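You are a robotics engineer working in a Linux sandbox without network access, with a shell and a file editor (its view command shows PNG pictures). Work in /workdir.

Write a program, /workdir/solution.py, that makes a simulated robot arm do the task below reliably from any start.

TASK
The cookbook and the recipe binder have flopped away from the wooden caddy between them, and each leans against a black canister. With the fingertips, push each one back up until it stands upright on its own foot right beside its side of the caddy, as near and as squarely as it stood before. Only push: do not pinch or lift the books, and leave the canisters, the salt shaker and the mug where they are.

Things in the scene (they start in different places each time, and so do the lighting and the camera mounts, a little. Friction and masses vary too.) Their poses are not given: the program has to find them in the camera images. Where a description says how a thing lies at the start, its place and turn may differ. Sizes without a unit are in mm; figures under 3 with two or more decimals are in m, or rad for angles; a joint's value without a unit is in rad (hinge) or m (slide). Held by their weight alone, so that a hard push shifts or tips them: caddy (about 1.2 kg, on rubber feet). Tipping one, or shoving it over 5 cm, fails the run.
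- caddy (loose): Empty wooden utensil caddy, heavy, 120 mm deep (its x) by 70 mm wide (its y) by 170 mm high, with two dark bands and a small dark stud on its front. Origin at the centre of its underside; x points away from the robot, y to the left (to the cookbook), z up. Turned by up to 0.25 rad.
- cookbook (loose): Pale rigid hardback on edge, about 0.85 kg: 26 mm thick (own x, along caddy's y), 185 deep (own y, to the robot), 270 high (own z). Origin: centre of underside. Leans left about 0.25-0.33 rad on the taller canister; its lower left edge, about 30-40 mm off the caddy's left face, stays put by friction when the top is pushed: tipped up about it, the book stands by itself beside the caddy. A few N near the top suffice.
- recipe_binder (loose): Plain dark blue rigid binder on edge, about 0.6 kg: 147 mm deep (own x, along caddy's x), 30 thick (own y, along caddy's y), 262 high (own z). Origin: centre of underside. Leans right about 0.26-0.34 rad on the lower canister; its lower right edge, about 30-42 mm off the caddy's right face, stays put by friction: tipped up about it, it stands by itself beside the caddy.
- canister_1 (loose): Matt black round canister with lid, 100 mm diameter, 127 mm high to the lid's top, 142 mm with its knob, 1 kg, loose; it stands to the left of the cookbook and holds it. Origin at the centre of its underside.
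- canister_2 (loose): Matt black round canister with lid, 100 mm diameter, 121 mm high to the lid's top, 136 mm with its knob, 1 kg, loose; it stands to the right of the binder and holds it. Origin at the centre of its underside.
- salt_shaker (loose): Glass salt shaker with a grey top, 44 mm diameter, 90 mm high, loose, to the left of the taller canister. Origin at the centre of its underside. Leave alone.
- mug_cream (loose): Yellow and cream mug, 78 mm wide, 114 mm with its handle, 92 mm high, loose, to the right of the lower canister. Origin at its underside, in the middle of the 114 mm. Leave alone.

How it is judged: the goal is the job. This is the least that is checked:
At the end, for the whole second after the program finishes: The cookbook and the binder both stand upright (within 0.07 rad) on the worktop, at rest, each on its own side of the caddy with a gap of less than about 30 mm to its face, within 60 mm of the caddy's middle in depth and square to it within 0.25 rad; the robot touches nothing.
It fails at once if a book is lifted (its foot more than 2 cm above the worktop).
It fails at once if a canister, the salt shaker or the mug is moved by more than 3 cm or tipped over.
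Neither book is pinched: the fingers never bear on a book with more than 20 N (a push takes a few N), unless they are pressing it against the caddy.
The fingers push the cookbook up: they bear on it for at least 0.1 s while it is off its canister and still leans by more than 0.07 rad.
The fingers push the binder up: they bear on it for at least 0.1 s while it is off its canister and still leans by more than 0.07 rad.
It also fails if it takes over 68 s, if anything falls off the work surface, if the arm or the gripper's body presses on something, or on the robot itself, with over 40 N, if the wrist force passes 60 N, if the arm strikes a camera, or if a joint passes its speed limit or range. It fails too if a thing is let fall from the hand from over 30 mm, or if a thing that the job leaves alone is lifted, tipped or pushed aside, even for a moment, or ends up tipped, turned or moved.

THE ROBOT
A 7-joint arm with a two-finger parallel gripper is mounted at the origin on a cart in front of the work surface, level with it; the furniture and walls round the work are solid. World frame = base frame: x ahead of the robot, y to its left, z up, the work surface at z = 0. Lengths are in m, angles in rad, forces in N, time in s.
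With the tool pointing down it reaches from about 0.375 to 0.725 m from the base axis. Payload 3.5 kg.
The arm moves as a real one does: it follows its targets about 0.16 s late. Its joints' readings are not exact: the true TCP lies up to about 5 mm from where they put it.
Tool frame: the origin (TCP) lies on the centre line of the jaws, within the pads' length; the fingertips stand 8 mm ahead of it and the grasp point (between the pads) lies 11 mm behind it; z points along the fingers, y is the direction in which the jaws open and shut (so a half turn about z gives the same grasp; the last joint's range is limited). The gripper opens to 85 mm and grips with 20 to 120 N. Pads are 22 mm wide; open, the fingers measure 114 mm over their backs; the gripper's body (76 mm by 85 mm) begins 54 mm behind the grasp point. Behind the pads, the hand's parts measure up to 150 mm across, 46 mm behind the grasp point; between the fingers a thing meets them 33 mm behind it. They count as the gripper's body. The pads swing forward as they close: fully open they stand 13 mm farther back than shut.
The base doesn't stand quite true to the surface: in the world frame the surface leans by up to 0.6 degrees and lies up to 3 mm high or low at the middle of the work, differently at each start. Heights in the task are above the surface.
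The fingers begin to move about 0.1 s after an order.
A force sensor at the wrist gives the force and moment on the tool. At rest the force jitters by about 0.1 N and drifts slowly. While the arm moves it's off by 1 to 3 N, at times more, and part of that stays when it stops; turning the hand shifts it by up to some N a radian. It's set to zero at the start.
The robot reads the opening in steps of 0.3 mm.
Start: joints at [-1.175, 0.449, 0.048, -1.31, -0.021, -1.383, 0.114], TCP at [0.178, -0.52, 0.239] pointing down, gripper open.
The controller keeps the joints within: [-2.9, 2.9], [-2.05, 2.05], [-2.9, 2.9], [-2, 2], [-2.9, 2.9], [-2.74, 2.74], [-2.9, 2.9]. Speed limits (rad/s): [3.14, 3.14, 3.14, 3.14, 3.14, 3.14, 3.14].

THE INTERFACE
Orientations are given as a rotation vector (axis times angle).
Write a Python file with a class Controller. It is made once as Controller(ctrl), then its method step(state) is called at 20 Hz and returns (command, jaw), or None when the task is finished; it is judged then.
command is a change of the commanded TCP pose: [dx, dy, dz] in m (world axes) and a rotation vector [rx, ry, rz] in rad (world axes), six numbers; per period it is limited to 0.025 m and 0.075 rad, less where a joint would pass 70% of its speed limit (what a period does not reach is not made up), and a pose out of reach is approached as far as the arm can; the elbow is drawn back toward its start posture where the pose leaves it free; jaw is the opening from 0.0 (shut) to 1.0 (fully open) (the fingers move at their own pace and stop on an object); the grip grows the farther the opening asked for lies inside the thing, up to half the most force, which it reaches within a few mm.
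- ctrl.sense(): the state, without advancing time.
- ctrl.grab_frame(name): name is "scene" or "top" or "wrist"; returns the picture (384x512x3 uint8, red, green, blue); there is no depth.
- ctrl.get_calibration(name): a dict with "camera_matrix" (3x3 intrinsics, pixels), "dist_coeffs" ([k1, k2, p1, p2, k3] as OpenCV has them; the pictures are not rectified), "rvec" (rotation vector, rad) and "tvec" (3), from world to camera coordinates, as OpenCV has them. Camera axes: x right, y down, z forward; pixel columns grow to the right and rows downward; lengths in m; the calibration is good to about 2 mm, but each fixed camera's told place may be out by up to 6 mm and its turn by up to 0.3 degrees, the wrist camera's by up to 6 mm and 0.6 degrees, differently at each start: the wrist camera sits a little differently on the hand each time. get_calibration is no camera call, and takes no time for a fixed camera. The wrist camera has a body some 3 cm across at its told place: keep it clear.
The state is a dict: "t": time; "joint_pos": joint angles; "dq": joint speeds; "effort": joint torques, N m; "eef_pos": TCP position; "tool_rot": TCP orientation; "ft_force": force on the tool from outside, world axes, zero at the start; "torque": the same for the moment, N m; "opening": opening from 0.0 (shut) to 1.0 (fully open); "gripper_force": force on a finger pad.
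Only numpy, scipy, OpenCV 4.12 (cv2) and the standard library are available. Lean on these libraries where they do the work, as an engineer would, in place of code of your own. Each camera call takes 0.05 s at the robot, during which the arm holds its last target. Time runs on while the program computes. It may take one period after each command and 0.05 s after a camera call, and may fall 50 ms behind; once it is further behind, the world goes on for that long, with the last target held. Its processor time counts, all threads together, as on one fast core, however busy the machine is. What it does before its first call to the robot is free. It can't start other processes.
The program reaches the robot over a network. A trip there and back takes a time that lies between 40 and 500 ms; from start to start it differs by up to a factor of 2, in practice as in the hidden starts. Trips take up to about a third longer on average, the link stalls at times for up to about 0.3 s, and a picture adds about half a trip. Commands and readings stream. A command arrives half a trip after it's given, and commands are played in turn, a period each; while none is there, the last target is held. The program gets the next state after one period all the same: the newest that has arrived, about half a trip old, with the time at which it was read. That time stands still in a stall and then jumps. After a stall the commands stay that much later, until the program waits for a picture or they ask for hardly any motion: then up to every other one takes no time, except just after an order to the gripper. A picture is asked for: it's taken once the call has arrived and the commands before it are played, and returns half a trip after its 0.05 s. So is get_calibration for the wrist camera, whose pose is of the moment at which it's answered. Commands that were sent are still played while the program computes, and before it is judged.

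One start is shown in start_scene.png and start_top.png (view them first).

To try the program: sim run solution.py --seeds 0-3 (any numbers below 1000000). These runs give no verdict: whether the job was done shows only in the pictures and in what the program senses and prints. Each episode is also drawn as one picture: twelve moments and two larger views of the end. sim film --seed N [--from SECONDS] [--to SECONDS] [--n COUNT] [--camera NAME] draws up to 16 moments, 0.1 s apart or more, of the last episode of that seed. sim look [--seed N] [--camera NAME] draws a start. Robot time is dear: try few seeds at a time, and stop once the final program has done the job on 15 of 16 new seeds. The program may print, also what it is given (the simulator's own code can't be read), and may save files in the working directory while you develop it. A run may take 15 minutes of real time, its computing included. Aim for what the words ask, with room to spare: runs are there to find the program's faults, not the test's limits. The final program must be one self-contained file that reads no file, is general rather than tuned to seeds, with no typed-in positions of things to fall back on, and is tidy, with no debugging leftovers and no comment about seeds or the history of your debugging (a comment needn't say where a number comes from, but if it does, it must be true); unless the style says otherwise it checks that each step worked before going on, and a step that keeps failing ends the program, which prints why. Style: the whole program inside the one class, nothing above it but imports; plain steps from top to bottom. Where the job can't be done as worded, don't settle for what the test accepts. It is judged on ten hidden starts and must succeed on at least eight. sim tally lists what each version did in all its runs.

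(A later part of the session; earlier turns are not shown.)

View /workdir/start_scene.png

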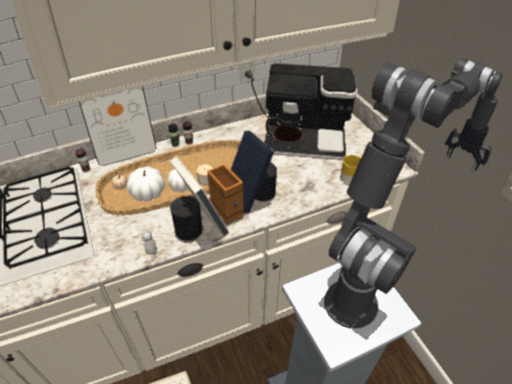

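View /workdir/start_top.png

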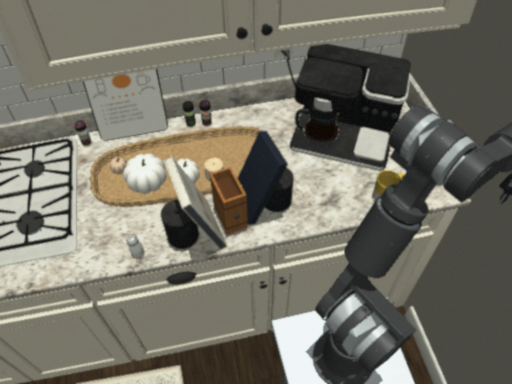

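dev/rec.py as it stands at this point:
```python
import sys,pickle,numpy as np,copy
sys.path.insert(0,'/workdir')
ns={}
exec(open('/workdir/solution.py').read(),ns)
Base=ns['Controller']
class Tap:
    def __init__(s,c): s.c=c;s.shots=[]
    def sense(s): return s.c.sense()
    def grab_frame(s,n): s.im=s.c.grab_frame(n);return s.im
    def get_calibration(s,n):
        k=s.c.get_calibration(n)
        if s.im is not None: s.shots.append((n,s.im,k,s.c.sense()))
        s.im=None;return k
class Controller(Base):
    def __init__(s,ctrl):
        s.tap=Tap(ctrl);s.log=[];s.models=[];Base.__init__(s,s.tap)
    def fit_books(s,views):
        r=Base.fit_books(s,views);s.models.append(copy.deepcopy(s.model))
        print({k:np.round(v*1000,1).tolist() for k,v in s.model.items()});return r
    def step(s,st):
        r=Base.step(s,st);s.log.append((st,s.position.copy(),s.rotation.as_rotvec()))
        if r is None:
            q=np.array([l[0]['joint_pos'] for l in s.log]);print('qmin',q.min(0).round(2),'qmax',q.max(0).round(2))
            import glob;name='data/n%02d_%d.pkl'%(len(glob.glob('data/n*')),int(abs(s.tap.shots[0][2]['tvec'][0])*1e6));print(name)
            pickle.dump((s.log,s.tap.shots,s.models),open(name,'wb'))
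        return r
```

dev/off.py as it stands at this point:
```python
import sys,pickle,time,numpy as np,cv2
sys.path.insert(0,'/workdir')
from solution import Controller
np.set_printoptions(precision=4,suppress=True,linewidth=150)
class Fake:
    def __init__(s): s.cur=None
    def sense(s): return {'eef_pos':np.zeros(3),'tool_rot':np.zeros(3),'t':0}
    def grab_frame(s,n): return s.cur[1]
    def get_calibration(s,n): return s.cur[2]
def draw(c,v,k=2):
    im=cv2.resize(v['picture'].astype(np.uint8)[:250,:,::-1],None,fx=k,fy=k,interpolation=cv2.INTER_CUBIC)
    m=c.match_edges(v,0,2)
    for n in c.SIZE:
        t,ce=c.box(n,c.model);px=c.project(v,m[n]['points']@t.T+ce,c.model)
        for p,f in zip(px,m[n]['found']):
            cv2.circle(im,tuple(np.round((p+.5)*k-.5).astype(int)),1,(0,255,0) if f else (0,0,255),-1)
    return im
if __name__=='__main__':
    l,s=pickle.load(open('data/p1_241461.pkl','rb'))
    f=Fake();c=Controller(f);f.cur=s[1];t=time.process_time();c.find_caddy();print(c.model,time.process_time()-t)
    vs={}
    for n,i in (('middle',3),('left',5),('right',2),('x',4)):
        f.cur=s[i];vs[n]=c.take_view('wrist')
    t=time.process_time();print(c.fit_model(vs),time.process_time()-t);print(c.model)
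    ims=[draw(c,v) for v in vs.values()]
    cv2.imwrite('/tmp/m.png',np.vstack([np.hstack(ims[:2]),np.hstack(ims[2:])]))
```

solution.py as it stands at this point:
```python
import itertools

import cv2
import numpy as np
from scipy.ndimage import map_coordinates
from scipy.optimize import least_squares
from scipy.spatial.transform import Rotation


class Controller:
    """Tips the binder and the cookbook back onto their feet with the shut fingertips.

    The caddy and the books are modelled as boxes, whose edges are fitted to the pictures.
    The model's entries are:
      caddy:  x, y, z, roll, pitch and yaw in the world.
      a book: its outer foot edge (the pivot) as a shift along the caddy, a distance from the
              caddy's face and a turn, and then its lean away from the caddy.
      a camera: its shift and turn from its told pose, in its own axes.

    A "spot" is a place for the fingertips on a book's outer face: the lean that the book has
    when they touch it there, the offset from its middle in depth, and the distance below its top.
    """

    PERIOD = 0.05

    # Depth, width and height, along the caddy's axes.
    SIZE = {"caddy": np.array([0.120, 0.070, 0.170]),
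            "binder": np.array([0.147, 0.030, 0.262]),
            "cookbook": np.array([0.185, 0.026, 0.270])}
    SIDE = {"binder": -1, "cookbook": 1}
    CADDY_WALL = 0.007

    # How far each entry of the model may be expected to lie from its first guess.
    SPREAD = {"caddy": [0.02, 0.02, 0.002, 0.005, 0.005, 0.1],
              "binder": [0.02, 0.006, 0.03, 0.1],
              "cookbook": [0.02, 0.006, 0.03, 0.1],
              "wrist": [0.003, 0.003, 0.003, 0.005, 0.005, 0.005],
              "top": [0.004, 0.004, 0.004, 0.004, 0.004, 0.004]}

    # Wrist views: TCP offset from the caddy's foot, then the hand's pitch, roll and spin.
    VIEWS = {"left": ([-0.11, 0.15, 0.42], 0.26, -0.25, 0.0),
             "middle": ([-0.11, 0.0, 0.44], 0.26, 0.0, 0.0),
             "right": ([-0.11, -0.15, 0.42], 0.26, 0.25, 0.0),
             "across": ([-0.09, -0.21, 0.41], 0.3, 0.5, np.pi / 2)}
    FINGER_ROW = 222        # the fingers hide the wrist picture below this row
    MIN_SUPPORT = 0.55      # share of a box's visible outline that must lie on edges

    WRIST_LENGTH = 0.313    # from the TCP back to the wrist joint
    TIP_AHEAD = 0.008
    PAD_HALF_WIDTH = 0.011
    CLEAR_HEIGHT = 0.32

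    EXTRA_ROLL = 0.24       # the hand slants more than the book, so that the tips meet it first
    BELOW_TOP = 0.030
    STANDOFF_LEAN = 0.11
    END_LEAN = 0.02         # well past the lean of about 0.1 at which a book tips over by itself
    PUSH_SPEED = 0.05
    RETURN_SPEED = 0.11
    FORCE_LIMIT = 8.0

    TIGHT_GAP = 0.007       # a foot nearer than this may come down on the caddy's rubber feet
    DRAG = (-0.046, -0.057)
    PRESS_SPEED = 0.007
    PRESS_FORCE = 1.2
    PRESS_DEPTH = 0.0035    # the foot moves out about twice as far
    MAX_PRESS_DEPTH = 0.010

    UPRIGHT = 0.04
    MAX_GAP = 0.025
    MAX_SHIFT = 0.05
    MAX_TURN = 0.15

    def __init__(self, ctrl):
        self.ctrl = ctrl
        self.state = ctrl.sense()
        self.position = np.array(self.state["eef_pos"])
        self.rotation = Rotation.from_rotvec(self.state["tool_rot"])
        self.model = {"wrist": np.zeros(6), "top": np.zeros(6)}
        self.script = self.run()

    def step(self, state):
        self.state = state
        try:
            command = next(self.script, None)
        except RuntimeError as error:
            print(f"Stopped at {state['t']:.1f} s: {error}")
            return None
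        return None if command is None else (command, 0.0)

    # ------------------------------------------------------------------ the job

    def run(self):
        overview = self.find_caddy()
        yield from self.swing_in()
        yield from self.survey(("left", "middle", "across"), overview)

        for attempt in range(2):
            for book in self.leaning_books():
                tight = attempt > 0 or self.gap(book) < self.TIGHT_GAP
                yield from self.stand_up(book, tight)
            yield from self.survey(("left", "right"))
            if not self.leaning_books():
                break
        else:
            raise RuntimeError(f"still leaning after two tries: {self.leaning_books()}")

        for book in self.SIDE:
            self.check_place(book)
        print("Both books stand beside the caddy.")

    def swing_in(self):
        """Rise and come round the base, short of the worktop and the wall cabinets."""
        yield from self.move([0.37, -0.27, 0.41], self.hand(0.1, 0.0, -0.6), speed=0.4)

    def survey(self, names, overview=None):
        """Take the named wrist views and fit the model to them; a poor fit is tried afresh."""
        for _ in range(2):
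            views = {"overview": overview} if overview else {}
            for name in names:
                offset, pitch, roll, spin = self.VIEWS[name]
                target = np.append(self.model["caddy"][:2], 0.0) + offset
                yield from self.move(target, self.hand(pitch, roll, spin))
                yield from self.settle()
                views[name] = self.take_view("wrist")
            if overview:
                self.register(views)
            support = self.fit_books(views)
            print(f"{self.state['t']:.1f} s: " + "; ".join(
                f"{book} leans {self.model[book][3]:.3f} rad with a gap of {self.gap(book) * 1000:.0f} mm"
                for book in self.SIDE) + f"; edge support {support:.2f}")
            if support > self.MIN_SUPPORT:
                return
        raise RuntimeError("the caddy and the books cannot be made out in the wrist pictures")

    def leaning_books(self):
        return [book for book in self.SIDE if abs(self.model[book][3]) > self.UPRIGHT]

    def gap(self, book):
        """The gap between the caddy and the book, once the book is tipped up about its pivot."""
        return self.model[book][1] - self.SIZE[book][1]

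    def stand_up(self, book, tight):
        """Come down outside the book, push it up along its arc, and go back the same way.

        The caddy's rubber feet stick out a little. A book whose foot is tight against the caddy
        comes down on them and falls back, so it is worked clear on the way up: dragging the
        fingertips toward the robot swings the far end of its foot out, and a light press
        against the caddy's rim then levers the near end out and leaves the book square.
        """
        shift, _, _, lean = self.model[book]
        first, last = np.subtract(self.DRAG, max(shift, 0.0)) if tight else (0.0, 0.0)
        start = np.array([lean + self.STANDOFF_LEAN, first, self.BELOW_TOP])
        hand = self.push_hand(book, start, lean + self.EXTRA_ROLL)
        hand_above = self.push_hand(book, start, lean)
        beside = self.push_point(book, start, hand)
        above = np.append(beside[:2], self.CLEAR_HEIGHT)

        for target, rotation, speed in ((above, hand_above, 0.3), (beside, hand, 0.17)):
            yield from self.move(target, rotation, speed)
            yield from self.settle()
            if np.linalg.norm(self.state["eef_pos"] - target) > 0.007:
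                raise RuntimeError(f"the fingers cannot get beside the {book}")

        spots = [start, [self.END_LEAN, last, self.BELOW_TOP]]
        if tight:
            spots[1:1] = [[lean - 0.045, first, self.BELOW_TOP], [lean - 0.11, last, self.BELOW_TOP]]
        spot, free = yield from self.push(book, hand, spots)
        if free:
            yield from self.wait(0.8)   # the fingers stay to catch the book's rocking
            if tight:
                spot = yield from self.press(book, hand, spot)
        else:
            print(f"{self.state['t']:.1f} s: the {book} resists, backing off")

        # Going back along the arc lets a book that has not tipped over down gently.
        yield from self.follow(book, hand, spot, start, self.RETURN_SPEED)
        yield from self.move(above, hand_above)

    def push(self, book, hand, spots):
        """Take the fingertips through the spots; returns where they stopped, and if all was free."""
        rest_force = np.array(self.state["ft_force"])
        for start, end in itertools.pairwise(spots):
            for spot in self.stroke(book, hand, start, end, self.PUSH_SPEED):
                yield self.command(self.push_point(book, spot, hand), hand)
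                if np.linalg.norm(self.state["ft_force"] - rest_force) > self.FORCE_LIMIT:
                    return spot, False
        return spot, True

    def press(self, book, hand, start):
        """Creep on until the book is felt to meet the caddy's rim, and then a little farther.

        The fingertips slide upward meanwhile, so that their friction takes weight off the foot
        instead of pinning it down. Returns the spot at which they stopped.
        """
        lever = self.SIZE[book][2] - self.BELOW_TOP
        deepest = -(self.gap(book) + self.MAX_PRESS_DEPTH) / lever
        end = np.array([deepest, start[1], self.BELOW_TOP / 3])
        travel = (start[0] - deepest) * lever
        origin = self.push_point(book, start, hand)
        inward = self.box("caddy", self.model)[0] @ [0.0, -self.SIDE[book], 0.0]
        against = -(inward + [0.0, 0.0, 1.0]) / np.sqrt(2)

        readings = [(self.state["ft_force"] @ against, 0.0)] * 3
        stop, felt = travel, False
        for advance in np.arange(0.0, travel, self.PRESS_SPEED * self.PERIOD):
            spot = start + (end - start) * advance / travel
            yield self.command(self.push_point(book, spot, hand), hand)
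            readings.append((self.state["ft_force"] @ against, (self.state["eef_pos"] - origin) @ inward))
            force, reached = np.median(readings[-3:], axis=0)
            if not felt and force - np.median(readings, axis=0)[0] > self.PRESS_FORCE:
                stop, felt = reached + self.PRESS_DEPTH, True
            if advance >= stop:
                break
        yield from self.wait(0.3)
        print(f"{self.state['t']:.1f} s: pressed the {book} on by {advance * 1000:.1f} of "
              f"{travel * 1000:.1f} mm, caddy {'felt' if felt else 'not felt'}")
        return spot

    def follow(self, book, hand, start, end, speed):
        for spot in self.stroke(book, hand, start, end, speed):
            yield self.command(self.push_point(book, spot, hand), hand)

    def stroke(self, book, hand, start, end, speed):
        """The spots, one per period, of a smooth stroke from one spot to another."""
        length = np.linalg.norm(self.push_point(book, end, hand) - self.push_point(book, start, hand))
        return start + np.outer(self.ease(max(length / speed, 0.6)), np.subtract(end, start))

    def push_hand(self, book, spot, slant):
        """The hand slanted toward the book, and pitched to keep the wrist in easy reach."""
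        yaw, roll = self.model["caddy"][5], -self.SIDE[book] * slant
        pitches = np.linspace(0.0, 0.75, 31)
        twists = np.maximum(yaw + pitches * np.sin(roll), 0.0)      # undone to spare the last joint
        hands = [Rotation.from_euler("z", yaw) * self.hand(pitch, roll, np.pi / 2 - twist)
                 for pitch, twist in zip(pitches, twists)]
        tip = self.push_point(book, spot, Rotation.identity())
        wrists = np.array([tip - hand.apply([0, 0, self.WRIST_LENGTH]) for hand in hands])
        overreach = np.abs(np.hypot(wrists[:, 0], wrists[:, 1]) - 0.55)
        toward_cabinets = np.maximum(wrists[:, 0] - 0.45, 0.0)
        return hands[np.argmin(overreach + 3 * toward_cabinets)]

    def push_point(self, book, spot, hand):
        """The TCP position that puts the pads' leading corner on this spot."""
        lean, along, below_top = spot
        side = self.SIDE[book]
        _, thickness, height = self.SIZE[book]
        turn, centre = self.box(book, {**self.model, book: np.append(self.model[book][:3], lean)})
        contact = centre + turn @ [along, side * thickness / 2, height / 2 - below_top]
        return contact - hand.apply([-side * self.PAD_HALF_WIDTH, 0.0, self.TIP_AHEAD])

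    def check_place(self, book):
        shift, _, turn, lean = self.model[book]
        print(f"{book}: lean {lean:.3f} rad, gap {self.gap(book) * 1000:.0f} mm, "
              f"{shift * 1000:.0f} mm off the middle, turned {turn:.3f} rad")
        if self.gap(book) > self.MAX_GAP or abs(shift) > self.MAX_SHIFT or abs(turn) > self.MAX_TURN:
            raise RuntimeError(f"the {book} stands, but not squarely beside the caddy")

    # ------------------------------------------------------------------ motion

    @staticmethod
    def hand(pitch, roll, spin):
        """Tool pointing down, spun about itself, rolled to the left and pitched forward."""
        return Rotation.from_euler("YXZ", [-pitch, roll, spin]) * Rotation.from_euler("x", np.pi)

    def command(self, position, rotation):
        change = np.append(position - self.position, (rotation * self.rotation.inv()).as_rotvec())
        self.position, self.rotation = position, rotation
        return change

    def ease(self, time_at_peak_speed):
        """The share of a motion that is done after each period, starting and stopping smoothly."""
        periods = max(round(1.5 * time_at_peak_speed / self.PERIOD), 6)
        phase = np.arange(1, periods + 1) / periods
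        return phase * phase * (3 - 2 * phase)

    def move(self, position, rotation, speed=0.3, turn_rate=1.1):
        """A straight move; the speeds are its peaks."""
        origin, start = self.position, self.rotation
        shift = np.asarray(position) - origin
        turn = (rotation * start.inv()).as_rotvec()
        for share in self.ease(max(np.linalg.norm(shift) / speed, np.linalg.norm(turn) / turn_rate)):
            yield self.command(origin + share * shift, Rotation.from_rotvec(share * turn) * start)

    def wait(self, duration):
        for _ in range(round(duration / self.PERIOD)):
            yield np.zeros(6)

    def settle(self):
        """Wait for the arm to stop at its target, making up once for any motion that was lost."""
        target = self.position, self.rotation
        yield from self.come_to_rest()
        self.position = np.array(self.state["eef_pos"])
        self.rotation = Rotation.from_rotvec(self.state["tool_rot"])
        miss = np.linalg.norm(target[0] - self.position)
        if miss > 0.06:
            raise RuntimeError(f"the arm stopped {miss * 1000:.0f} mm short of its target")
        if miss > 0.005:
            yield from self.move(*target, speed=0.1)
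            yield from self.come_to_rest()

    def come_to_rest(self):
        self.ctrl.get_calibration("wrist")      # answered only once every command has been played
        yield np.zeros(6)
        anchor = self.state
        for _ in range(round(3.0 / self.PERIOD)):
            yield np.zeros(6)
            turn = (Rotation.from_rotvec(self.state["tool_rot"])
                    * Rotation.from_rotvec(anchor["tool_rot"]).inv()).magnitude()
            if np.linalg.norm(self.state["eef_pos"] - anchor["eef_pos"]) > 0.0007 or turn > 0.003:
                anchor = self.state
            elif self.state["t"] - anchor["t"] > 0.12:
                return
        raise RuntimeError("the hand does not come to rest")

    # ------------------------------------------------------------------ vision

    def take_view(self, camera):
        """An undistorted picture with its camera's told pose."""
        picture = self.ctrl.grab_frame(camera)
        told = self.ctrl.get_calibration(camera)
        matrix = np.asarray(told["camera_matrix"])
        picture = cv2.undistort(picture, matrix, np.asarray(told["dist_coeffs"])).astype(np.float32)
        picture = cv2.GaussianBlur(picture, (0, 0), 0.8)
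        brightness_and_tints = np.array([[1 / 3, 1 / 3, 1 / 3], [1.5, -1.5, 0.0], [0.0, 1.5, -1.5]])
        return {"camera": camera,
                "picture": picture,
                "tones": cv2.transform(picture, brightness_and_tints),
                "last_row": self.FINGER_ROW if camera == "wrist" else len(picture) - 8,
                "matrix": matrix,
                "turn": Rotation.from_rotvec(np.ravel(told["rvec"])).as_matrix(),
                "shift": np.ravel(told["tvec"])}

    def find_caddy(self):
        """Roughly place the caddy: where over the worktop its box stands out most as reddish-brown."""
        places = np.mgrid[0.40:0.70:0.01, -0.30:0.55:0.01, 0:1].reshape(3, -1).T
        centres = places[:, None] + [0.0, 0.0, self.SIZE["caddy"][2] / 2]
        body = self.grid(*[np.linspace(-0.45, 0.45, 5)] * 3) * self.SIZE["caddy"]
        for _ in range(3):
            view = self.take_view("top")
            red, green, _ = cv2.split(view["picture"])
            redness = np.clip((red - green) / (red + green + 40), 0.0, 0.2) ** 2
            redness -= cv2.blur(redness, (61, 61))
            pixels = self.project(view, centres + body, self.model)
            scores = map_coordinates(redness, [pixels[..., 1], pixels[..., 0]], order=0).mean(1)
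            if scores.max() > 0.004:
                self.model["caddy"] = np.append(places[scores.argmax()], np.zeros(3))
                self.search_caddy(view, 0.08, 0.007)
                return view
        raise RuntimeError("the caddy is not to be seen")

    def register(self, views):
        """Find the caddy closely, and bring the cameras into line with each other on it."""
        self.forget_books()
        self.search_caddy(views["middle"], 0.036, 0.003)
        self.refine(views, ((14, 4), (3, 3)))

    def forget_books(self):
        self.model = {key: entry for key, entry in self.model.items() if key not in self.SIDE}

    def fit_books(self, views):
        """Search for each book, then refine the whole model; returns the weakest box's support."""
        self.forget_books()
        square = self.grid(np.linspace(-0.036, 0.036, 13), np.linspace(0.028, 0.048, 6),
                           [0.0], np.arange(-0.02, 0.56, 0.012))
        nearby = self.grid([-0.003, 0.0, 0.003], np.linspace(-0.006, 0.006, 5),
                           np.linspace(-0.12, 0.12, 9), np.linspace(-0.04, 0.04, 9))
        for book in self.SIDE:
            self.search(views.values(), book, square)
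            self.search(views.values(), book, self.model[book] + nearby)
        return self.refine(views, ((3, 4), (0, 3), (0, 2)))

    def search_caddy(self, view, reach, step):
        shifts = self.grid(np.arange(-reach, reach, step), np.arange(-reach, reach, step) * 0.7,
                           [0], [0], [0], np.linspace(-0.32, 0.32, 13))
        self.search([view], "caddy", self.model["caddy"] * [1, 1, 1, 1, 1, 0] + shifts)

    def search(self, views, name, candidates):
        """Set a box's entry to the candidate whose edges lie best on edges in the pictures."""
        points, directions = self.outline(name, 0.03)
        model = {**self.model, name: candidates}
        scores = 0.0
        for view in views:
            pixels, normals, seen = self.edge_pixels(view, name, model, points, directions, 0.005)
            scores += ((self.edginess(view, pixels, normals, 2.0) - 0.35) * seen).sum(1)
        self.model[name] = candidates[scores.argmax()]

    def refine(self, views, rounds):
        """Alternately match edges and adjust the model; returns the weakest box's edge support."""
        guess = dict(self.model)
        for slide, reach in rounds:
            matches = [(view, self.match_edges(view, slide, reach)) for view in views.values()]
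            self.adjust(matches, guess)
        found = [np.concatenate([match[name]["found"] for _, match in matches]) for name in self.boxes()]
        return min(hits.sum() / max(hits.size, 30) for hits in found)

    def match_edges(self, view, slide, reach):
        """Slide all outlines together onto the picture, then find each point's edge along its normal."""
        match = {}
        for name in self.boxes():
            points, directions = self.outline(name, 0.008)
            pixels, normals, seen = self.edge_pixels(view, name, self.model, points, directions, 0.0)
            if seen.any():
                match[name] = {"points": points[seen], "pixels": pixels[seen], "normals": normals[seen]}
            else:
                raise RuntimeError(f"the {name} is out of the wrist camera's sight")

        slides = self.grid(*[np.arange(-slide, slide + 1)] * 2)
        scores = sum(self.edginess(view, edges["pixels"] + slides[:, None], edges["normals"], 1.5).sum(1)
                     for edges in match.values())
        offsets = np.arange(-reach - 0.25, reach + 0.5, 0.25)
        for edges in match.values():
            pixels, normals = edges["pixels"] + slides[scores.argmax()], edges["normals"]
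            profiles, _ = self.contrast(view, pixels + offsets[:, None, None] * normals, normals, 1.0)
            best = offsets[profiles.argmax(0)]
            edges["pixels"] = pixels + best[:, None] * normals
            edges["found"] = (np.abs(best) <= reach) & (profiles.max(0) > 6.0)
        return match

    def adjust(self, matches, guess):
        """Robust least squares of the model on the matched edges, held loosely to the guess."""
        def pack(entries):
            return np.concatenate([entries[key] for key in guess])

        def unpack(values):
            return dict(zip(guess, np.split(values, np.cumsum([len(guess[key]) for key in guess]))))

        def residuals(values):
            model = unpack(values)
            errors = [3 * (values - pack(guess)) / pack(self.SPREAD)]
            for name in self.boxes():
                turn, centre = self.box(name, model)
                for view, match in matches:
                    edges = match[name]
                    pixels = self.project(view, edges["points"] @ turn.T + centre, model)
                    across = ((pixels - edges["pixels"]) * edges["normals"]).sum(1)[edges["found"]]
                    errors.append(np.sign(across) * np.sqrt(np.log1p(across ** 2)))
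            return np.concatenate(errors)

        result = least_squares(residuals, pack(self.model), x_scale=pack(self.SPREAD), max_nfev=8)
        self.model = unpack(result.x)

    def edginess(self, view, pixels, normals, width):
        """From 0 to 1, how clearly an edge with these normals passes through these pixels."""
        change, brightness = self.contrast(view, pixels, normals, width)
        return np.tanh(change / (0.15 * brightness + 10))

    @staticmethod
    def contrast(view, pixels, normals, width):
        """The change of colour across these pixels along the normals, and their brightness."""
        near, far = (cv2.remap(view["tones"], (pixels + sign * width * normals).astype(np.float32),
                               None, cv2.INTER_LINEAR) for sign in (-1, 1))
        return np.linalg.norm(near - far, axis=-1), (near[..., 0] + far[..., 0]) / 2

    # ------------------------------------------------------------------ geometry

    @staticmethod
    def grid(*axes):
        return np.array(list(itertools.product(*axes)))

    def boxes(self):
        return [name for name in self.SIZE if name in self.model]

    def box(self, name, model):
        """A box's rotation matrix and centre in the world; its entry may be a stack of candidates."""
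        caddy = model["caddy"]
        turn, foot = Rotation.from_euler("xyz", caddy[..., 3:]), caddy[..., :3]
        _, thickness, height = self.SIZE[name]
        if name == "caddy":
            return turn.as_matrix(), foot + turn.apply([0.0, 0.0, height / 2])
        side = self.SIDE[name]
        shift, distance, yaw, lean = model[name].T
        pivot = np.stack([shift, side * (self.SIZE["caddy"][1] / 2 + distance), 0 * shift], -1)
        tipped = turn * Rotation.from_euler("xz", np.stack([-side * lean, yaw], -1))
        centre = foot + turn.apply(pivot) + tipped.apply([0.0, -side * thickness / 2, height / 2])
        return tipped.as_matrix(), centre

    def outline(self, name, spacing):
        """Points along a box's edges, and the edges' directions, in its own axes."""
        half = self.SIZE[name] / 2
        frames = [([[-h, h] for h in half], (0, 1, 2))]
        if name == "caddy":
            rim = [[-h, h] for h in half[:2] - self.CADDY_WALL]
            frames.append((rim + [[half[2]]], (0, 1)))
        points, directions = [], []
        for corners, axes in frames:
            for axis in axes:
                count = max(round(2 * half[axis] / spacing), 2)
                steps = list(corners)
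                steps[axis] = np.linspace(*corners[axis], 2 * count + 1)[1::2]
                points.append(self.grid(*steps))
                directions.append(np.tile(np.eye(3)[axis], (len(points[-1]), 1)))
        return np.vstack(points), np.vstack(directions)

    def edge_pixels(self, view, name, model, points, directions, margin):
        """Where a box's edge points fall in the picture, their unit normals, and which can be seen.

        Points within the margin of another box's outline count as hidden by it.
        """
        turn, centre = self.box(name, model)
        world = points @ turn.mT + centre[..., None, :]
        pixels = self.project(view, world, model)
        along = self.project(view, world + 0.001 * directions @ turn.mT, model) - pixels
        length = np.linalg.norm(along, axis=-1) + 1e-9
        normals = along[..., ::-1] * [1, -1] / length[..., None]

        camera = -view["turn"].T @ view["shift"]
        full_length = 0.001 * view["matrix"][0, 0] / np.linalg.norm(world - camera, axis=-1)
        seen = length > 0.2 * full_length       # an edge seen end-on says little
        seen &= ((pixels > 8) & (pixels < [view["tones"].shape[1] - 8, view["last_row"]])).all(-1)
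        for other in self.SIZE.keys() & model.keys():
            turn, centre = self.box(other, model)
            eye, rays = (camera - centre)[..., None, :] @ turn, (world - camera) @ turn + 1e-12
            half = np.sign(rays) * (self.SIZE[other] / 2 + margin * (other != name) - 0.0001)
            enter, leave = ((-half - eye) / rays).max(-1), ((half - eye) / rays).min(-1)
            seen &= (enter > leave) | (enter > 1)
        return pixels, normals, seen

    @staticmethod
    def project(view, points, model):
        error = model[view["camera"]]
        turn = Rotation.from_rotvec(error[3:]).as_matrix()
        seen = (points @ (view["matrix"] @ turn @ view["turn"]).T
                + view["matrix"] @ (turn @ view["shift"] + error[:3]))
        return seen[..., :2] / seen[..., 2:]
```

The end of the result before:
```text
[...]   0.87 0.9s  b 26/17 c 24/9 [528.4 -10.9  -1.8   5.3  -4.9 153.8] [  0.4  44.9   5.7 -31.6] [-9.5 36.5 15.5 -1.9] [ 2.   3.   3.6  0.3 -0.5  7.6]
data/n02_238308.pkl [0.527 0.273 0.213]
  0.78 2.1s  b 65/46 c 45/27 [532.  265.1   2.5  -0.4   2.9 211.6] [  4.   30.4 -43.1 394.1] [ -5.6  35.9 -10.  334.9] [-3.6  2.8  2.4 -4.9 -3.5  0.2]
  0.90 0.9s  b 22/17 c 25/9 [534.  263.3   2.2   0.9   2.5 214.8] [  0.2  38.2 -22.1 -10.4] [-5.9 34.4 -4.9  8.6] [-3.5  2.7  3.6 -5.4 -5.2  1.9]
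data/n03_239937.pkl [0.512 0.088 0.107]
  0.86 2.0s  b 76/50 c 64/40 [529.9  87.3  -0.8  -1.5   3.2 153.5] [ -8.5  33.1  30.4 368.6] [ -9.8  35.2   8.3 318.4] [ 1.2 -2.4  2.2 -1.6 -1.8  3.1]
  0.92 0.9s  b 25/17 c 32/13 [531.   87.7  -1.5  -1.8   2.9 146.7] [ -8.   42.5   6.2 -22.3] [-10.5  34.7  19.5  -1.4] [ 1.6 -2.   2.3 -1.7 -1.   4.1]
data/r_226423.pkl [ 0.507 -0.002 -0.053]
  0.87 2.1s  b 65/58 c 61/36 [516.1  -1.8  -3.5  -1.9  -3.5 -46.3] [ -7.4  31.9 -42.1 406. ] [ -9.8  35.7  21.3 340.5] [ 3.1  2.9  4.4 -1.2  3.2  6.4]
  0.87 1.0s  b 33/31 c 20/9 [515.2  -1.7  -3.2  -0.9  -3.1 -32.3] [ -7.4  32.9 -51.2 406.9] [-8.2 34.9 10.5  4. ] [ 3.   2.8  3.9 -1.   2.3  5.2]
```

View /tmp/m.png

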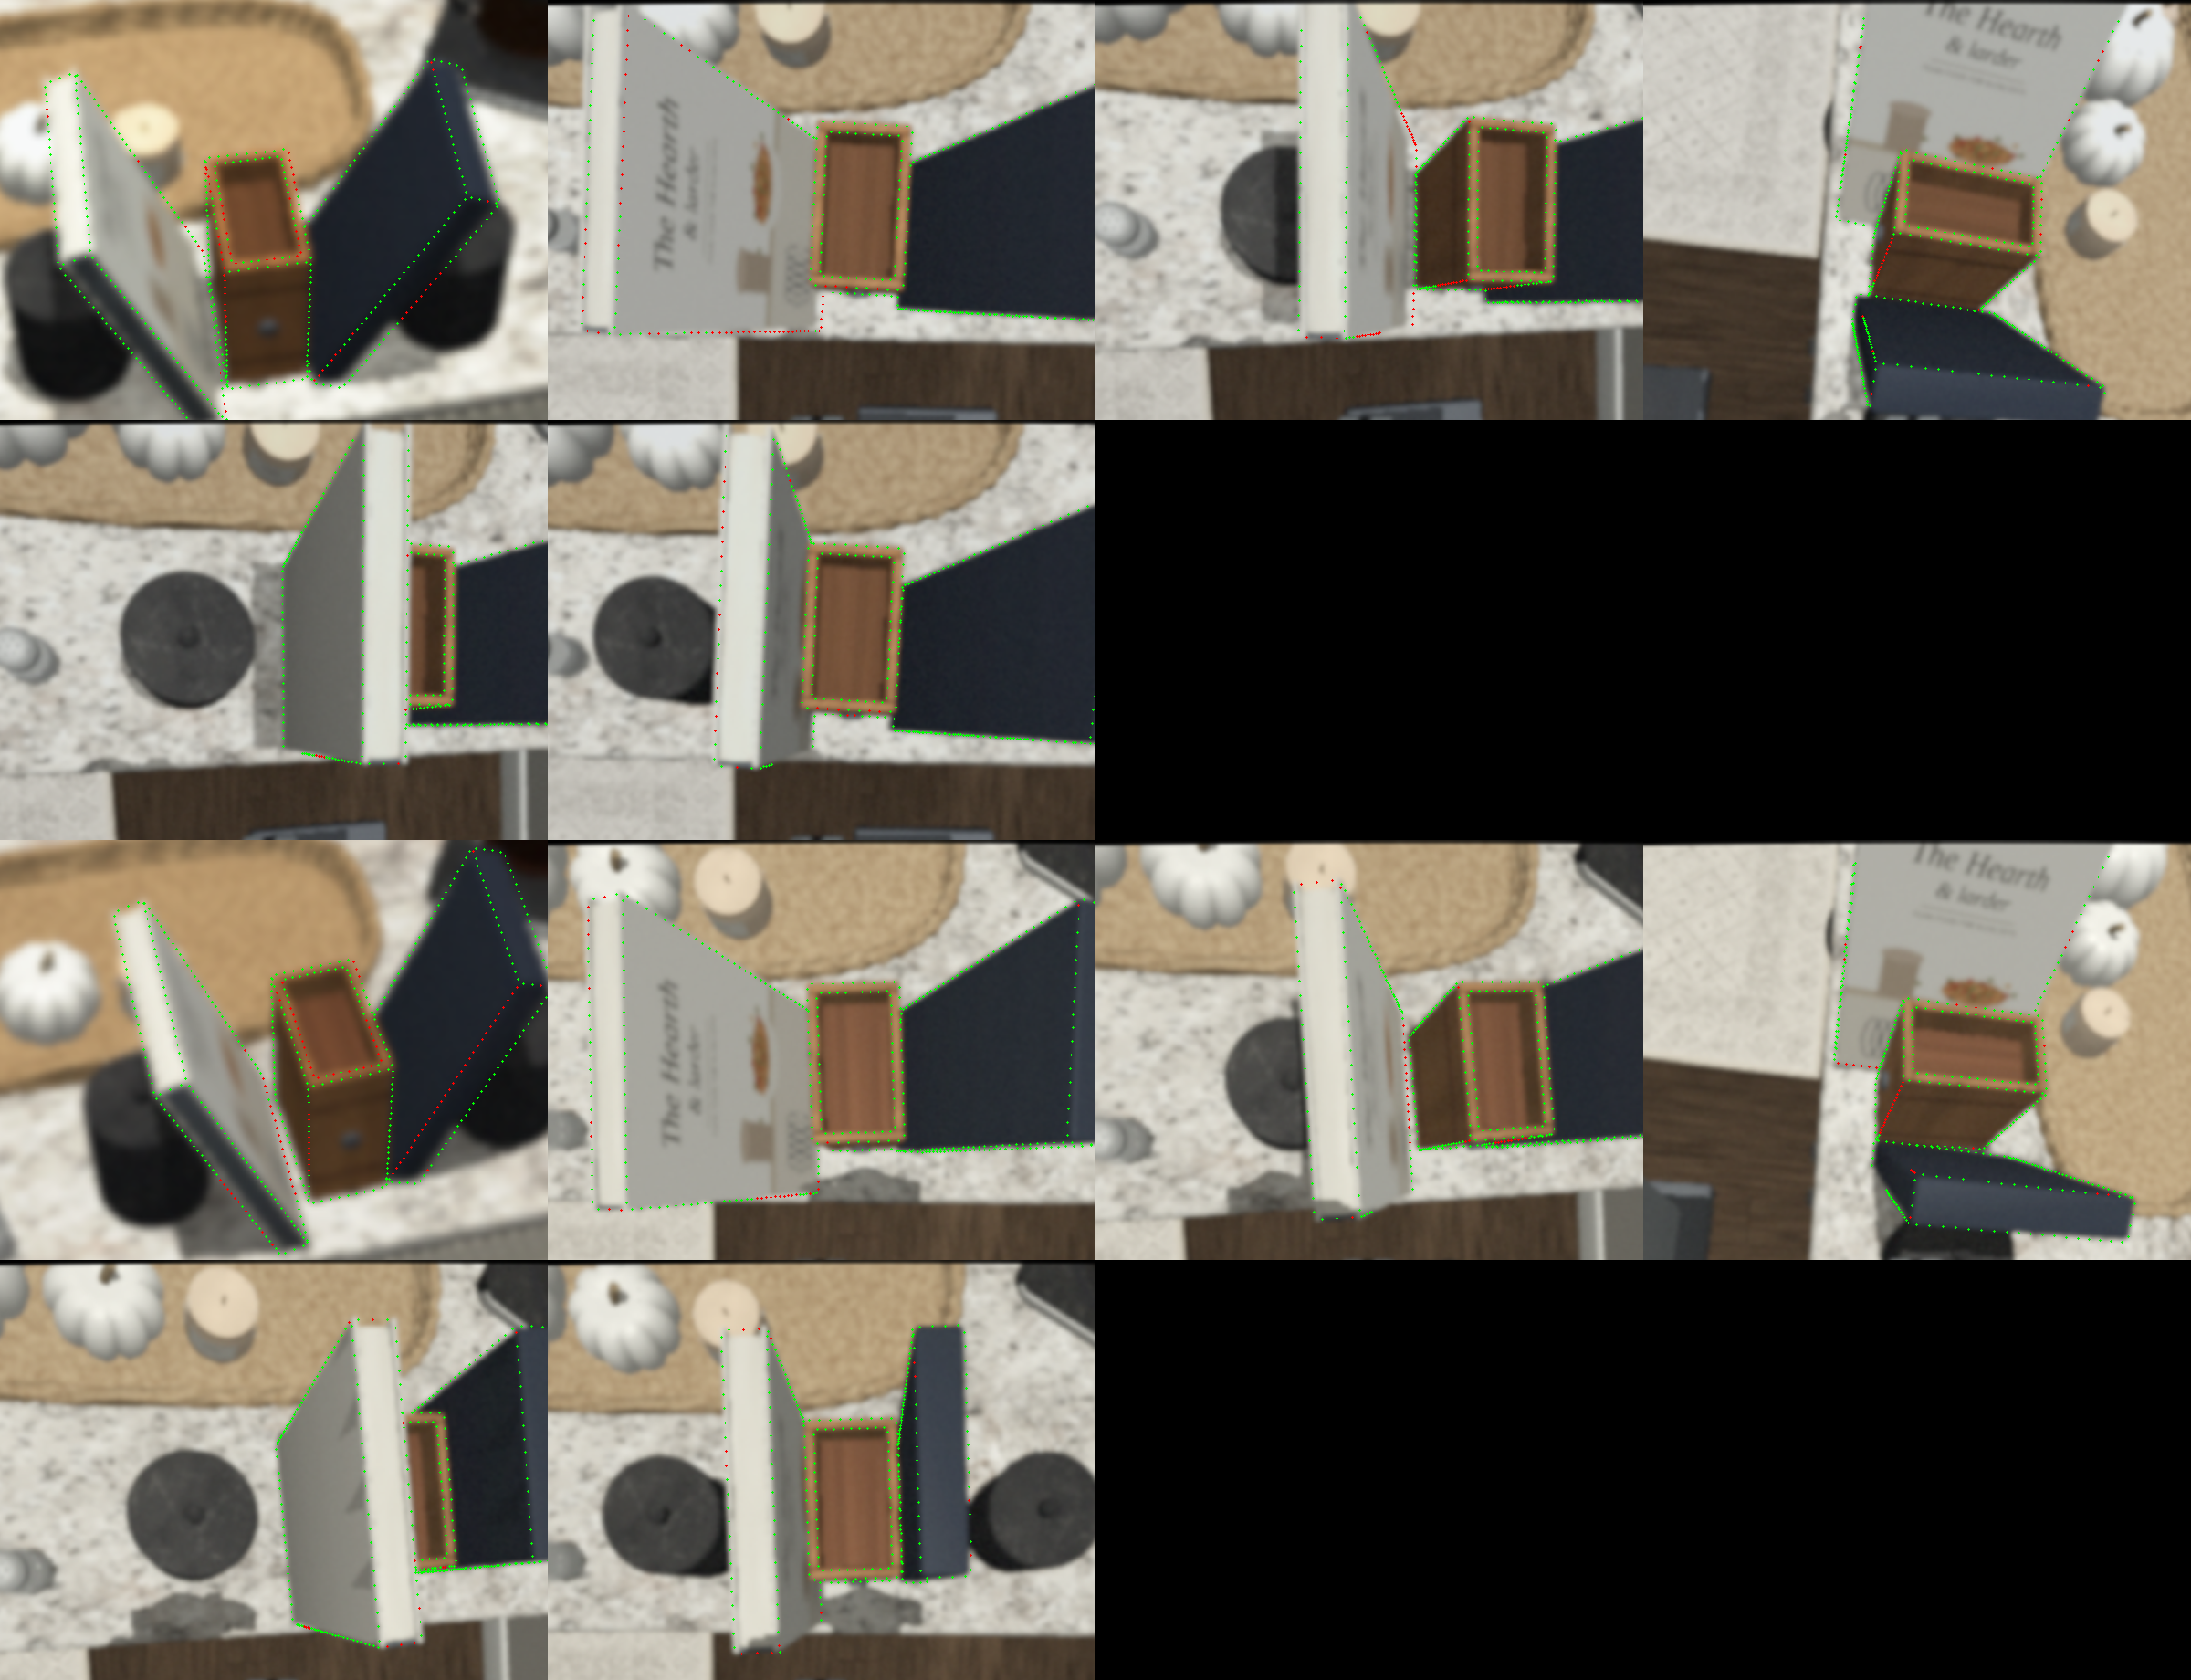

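```bash
cd /workdir; python3 - <<'E'
s=open('solution.py').read()
def rep(a,b,n=1):
    global s
    assert s.count(a)==n,(a,s.count(a))
    s=s.replace(a,b)
rep('''self.refine(views, ((14, 4), (3, 3)))''','''self.refine(views, ((14, 4, 0.0), (3, 3, 0.0)))''')
rep('''((3, 4), (0, 3), (0, 2))''','''((3, 4, 0.005), (0, 3, 0.005), (0, 2, 0.0))''')
rep('''        for slide, reach in rounds:
            matches = [(view, self.match_edges(view, slide, reach)) for view in views.values()]
''','''        for slide, reach, margin in rounds:
            matches = [(view, self.match_edges(view, slide, reach, margin)) for view in views.values()]
''')
rep('def match_edges(self, view, slide, reach)','def match_edges(self, view, slide, reach, margin)')
rep('points, directions, 0.0)','points, directions, margin)')
rep('''            if seen.any():
                match[name] = {"points": points[seen], "pixels": pixels[seen], "normals": normals[seen]}
            else:
                raise RuntimeError(f"the {name} is out of the wrist camera's sight")
''','''            if seen.any():
                match[name] = {"points": points[seen], "pixels": pixels[seen], "normals": normals[seen]}
        if not match:
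            raise RuntimeError("the caddy and the books are out of the camera's sight")
''')
rep('''        found = [np.concatenate([match[name]["found"] for _, match in matches]) for name in self.boxes()]
        return min(hits.sum() / max(hits.size, 30) for hits in found)
''','''        found = [[hit for _, match in matches if name in match for hit in match[name]["found"]]
                 for name in self.boxes()]
        return min(sum(hits) / max(len(hits), 30) for hits in found)
''')
rep('''            for name in self.boxes():
                turn, centre = self.box(name, model)
                for view, match in matches:
                    edges = match[name]
''','''            poses = {name: self.box(name, model) for name in self.boxes()}
            for view, match in matches:
                for name, edges in match.items():
                    turn, centre = poses[name]
''')
open('solution.py','w').write(s)
s=open('dev/off.py').read().replace("c.match_edges(v,0,2)","c.match_edges(v,0,2,0.)").replace("for n in c.SIZE:","for n in m:")
open('dev/off.py','w').write(s)
E
OMP_NUM_THREADS=1 python3 dev/show.py data/r_211778.pkl data/n04* data/n05*  data/n0[23]*  data/r_226423.pkl; sim run dev/rec.py --seeds 5-8
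```

```text
data/r_211778.pkl [ 0.5     0.1528 -0.1067]
  0.80 2.1s  b 89/65 c 52/29 [503.3 149.6   0.2   1.7  -3.6 -45. ] [ -0.2  30.5 -12.5 450.3] [ -7.5  29.5 -20.2 361.4] [-0.5 -0.2 -0.7  2.2 -3.5  6.3]
  0.92 0.9s  b 47/36 c 27/14 [502.1 151.3   2.1   5.1  -4.  -39. ] [ -0.5  32.9 -18.8 441.4] [-6.4 33.6 -6.9  6.9] [ 0.3 -1.5  0.2  2.5 -6.1  9.4]
data/n04_231409.pkl [0.502 0.098 0.053]
  0.85 2.1s  b 71/60 c 52/33 [510.8  94.6  -2.3   1.6  -7.6  30.6] [  9.2  33.6 -70.8 366.9] [-10.7  34.1 -32.  337.1] [ 0.6  1.5  0.3  0.9 -6.1  3.6]
  0.91 0.9s  b 29/21 c 29/12 [509.   94.5  -0.9   3.4  -9.   34.7] [ 10.9  40.9   2.4 -18.8] [-11.   34.    0.7   0.6] [ 0.9  0.8  0.   2.7 -7.6  4. ]
data/n05_240003.pkl [ 0.537 -0.012  0.16 ]
  0.86 2.0s  b 67/52 c 66/46 [528.9 -10.   -1.4   4.4  -3.7 158.3] [ -0.5  30.   -7.6 400.5] [-10.   35.1   3.4 333.3] [ 1.7  2.5  4.5 -0.5  0.1  7.7]
  0.84 0.9s  b 26/17 c 24/9 [528.4 -10.8  -1.8   5.3  -4.9 154.3] [  0.4  45.    5.4 -31.6] [-9.4 36.5 14.6 -1.9] [ 2.   3.1  3.5  0.3 -0.5  7.7]
data/n02_238308.pkl [0.527 0.273 0.213]
  0.77 2.1s  b 65/46 c 45/27 [531.8 265.    2.2  -0.9   3.7 211.6] [  3.9  30.2 -42.4 395.8] [ -6.   33.8  -7.5 342.6] [-3.7  2.6  2.6 -4.9 -2.9  0.4]
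  0.90 1.0s  b 23/17 c 25/9 [533.6 263.2   2.   -0.1   3.1 213.9] [  0.3  36.9 -23.6  -5.2] [-6.  34.9 -3.8  6.1] [-3.8  2.4  3.7 -5.  -4.2  2. ]
data/n03_239937.pkl [0.512 0.088 0.107]
  0.86 2.1s  b 76/50 c 64/40 [530.   87.3  -0.8  -1.5   3.1 153.2] [ -8.4  33.1  30.7 368.3] [ -9.9  35.2   8.7 318.6] [ 1.2 -2.4  2.1 -1.6 -2.   3.3]
  0.92 1.0s  b 25/17 c 32/13 [531.1  87.5  -1.6  -1.4   2.9 145.1] [-8.2 38.8  1.1 -8. ] [-10.7  34.6  21.4  -0.5] [ 1.6 -2.   2.4 -1.7 -1.7  4. ]
data/r_226423.pkl [ 0.507 -0.002 -0.053]
  0.88 2.1s  b 65/58 c 61/36 [516.1  -1.8  -3.5  -2.1  -3.6 -46. ] [ -7.4  31.8 -42.3 406.3] [ -9.8  35.8  21.  340.1] [ 3.1  2.8  4.4 -1.2  3.2  6.4]
  0.87 0.9s  b 33/31 c 20/9 [515.2  -1.7  -3.2  -1.   -3.2 -32. ] [ -7.4  32.7 -51.  408. ] [-8.2 34.9 10.4  3.9] [ 3.   2.8  3.9 -1.   2.4  5.2]
seed 5: ran (43.43 s, 3.12 s of it while the program computed)
  peaks (forces smoothed over 0.04 s; joint_speed as a share of its limit): {'wrist_N': 2.52, 'joint_speed': 0.63}
  printed:
    {'wrist': [1.3, -2.0, 3.9, 4.8, -1.6, 7.5], 'top': [0.7, 3.0, 2.0, -3.4, 1.0, -0.8], 'caddy': [504.3, 164.3, 0.0, 5.4, -1.9, -163.3], 'binder': [7.3, 29.3, -6.7, 432.1], 'cookbook': [-4.7, 36.2, -17.5, 332.7]}
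    10.8 s: binder leans 0.432 rad with a gap of -1 mm; cookbook leans 0.333 rad with a gap of 10 mm; edge support 0.88
    22.9 s: pressed the binder on by 7.7 of 13.9 mm, caddy felt
    {'wrist': [2.9, -2.2, 4.6, 5.6, -1.0, 13.7], 'top': [0.7, 3.0, 2.0, -3.4, 1.0, -0.8], 'caddy': [504.2, 165.8, 0.1, 6.6, -2.3, -162.4], 'binder': [5.5, 33.0, -13.4, 11.1], 'cookbook': [-5.0, 36.1, -5.3, -0.1]}
    40.7 s: binder leans 0.011 rad with a gap of 3 mm; cookbook leans -0.000 rad with a gap of 10 mm; edge support 0.90
    binder: lean 0.011 rad, gap 3 mm, 6 mm off the middle, turned -0.013 rad
    cookbook: lean -0.000 rad, gap 10 mm, -5 mm off the middle, turned -0.005 rad
    Both books stand beside the caddy.
    qmin [-1.17 -0.2  -0.61 -1.77 -0.97 -1.82 -2.08] qmax [ 1.16  0.88  0.74 -1.02  0.7  -1.1   1.12]
    data/n07_233529.pkl
seed 6: ran (40.58 s, 3.08 s of it while the program computed)
  peaks (forces smoothed over 0.04 s; joint_speed as a share of its limit): {'wrist_N': 2.24, 'joint_speed': 0.61}
  printed:
    {'wrist': [0.3, 1.3, -0.7, -2.2, -2.3, 4.6], 'top': [-1.4, 0.7, 1.0, -0.4, -0.6, -1.3], 'caddy': [526.1, 114.7, 3.8, 0.9, 4.0, -29.9], 'binder': [-3.8, 38.3, -35.5, 328.8], 'cookbook': [-1.7, 35.8, -4.9, 328.7]}
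    10.7 s: binder leans 0.329 rad with a gap of 8 mm; cookbook leans 0.329 rad with a gap of 10 mm; edge support 0.86
    {'wrist': [0.7, 0.6, 0.2, -1.3, -4.7, 6.2], 'top': [-1.4, 0.7, 1.0, -0.4, -0.6, -1.3], 'caddy': [525.1, 112.9, 4.5, 3.9, 3.2, -23.6], 'binder': [-3.5, 33.7, 3.2, 4.5], 'cookbook': [0.3, 36.2, 3.0, -1.1]}
    37.8 s: binder leans 0.004 rad with a gap of 4 mm; cookbook leans -0.001 rad with a gap of 10 mm; edge support 0.95
    binder: lean 0.004 rad, gap 4 mm, -4 mm off the middle, turned 0.003 rad
    cookbook: lean -0.001 rad, gap 10 mm, 0 mm off the middle, turned 0.003 rad
    Both books stand beside the caddy.
    qmin [-1.18 -0.14 -0.55 -1.67 -0.91 -1.77 -2.12] qmax [ 1.12  0.72  0.69 -1.11  0.64 -1.1   1.  ]
    data/n06_205714.pkl
seed 7: ran (43.78 s, 3.08 s of it while the program computed)
  peaks (forces smoothed over 0.04 s; joint_speed as a share of its limit): {'wrist_N': 2.61, 'joint_speed': 0.67}
  printed:
    {'wrist': [-0.4, 1.1, 0.7, -1.4, -1.6, 0.9], 'top': [-1.3, 0.0, 1.9, 0.5, -2.3, 0.2], 'caddy': [524.5, 26.6, -0.5, 3.3, -5.0, 88.3], 'binder': [-10.8, 32.1, 22.3, 392.9], 'cookbook': [-8.9, 33.5, -0.5, 332.6]}
    10.3 s: binder leans 0.393 rad with a gap of 2 mm; cookbook leans 0.333 rad with a gap of 7 mm; edge support 0.87
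    23.2 s: pressed the binder on by 14.7 of 16.8 mm, caddy felt
    {'wrist': [-0.6, 0.4, 1.3, -0.5, -1.7, -2.7], 'top': [-1.3, 0.0, 1.9, 0.5, -2.3, 0.2], 'caddy': [523.5, 26.3, 0.4, 4.1, -5.8, 67.1], 'binder': [-11.4, 33.2, 2.4, 10.3], 'cookbook': [-9.4, 34.6, 27.5, -2.6]}
    41.1 s: binder leans 0.010 rad with a gap of 3 mm; cookbook leans -0.003 rad with a gap of 9 mm; edge support 0.97
    binder: lean 0.010 rad, gap 3 mm, -11 mm off the middle, turned 0.002 rad
    cookbook: lean -0.003 rad, gap 9 mm, -9 mm off the middle, turned 0.028 rad
    Both books stand beside the caddy.
    qmin [-1.17 -0.15 -0.56 -1.65 -0.66 -1.8  -2.23] qmax [ 0.98  0.55  0.64 -1.13  0.63 -1.23  0.83]
    data/n08_236740.pkl
seed 8: ran (43.38 s, 3.23 s of it while the program computed)
  peaks (forces smoothed over 0.04 s; joint_speed as a share of its limit): {'wrist_N': 2.63, 'joint_speed': 0.67}
  printed:
    {'wrist': [-1.0, 1.9, 3.3, -1.3, 0.6, 8.1], 'top': [0.8, 1.7, 1.8, -1.5, 1.6, -1.0], 'caddy': [510.6, 270.5, 0.3, -0.5, -0.2, 136.5], 'binder': [-11.5, 29.9, -12.5, 398.7], 'cookbook': [9.2, 36.0, -8.5, 301.6]}
    11.2 s: binder leans 0.399 rad with a gap of -0 mm; cookbook leans 0.302 rad with a gap of 10 mm; edge support 0.83
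    23.5 s: pressed the binder on by 10.9 of 14.6 mm, caddy felt
    {'wrist': [0.1, 1.7, 2.1, 1.2, 0.9, 11.1], 'top': [0.8, 1.7, 1.8, -1.5, 1.6, -1.0], 'caddy': [509.6, 271.4, 1.3, 0.3, -2.3, 141.0], 'binder': [-14.8, 32.1, -63.6, 8.8], 'cookbook': [9.3, 34.4, -6.1, 5.4]}
    40.7 s: binder leans 0.009 rad with a gap of 2 mm; cookbook leans 0.005 rad with a gap of 8 mm; edge support 0.92
    binder: lean 0.009 rad, gap 2 mm, -15 mm off the middle, turned -0.064 rad
    cookbook: lean 0.005 rad, gap 8 mm, 9 mm off the middle, turned -0.006 rad
    Both books stand beside the caddy.
    qmin [-1.18 -0.15 -0.47 -1.72 -0.93 -2.   -1.95] qmax [ 1.27  0.85  0.74 -0.6   0.71 -1.04  1.21]
    data/n09_239264.pkl
seed 5 drawn, picture: /workdir/pics/film_22_5.png
seed 6 drawn, picture: /workdir/pics/film_22_6.png
seed 7 drawn, picture: /workdir/pics/film_22_7.png
seed 8 drawn, picture: /workdir/pics/film_22_8.png
4 run
```

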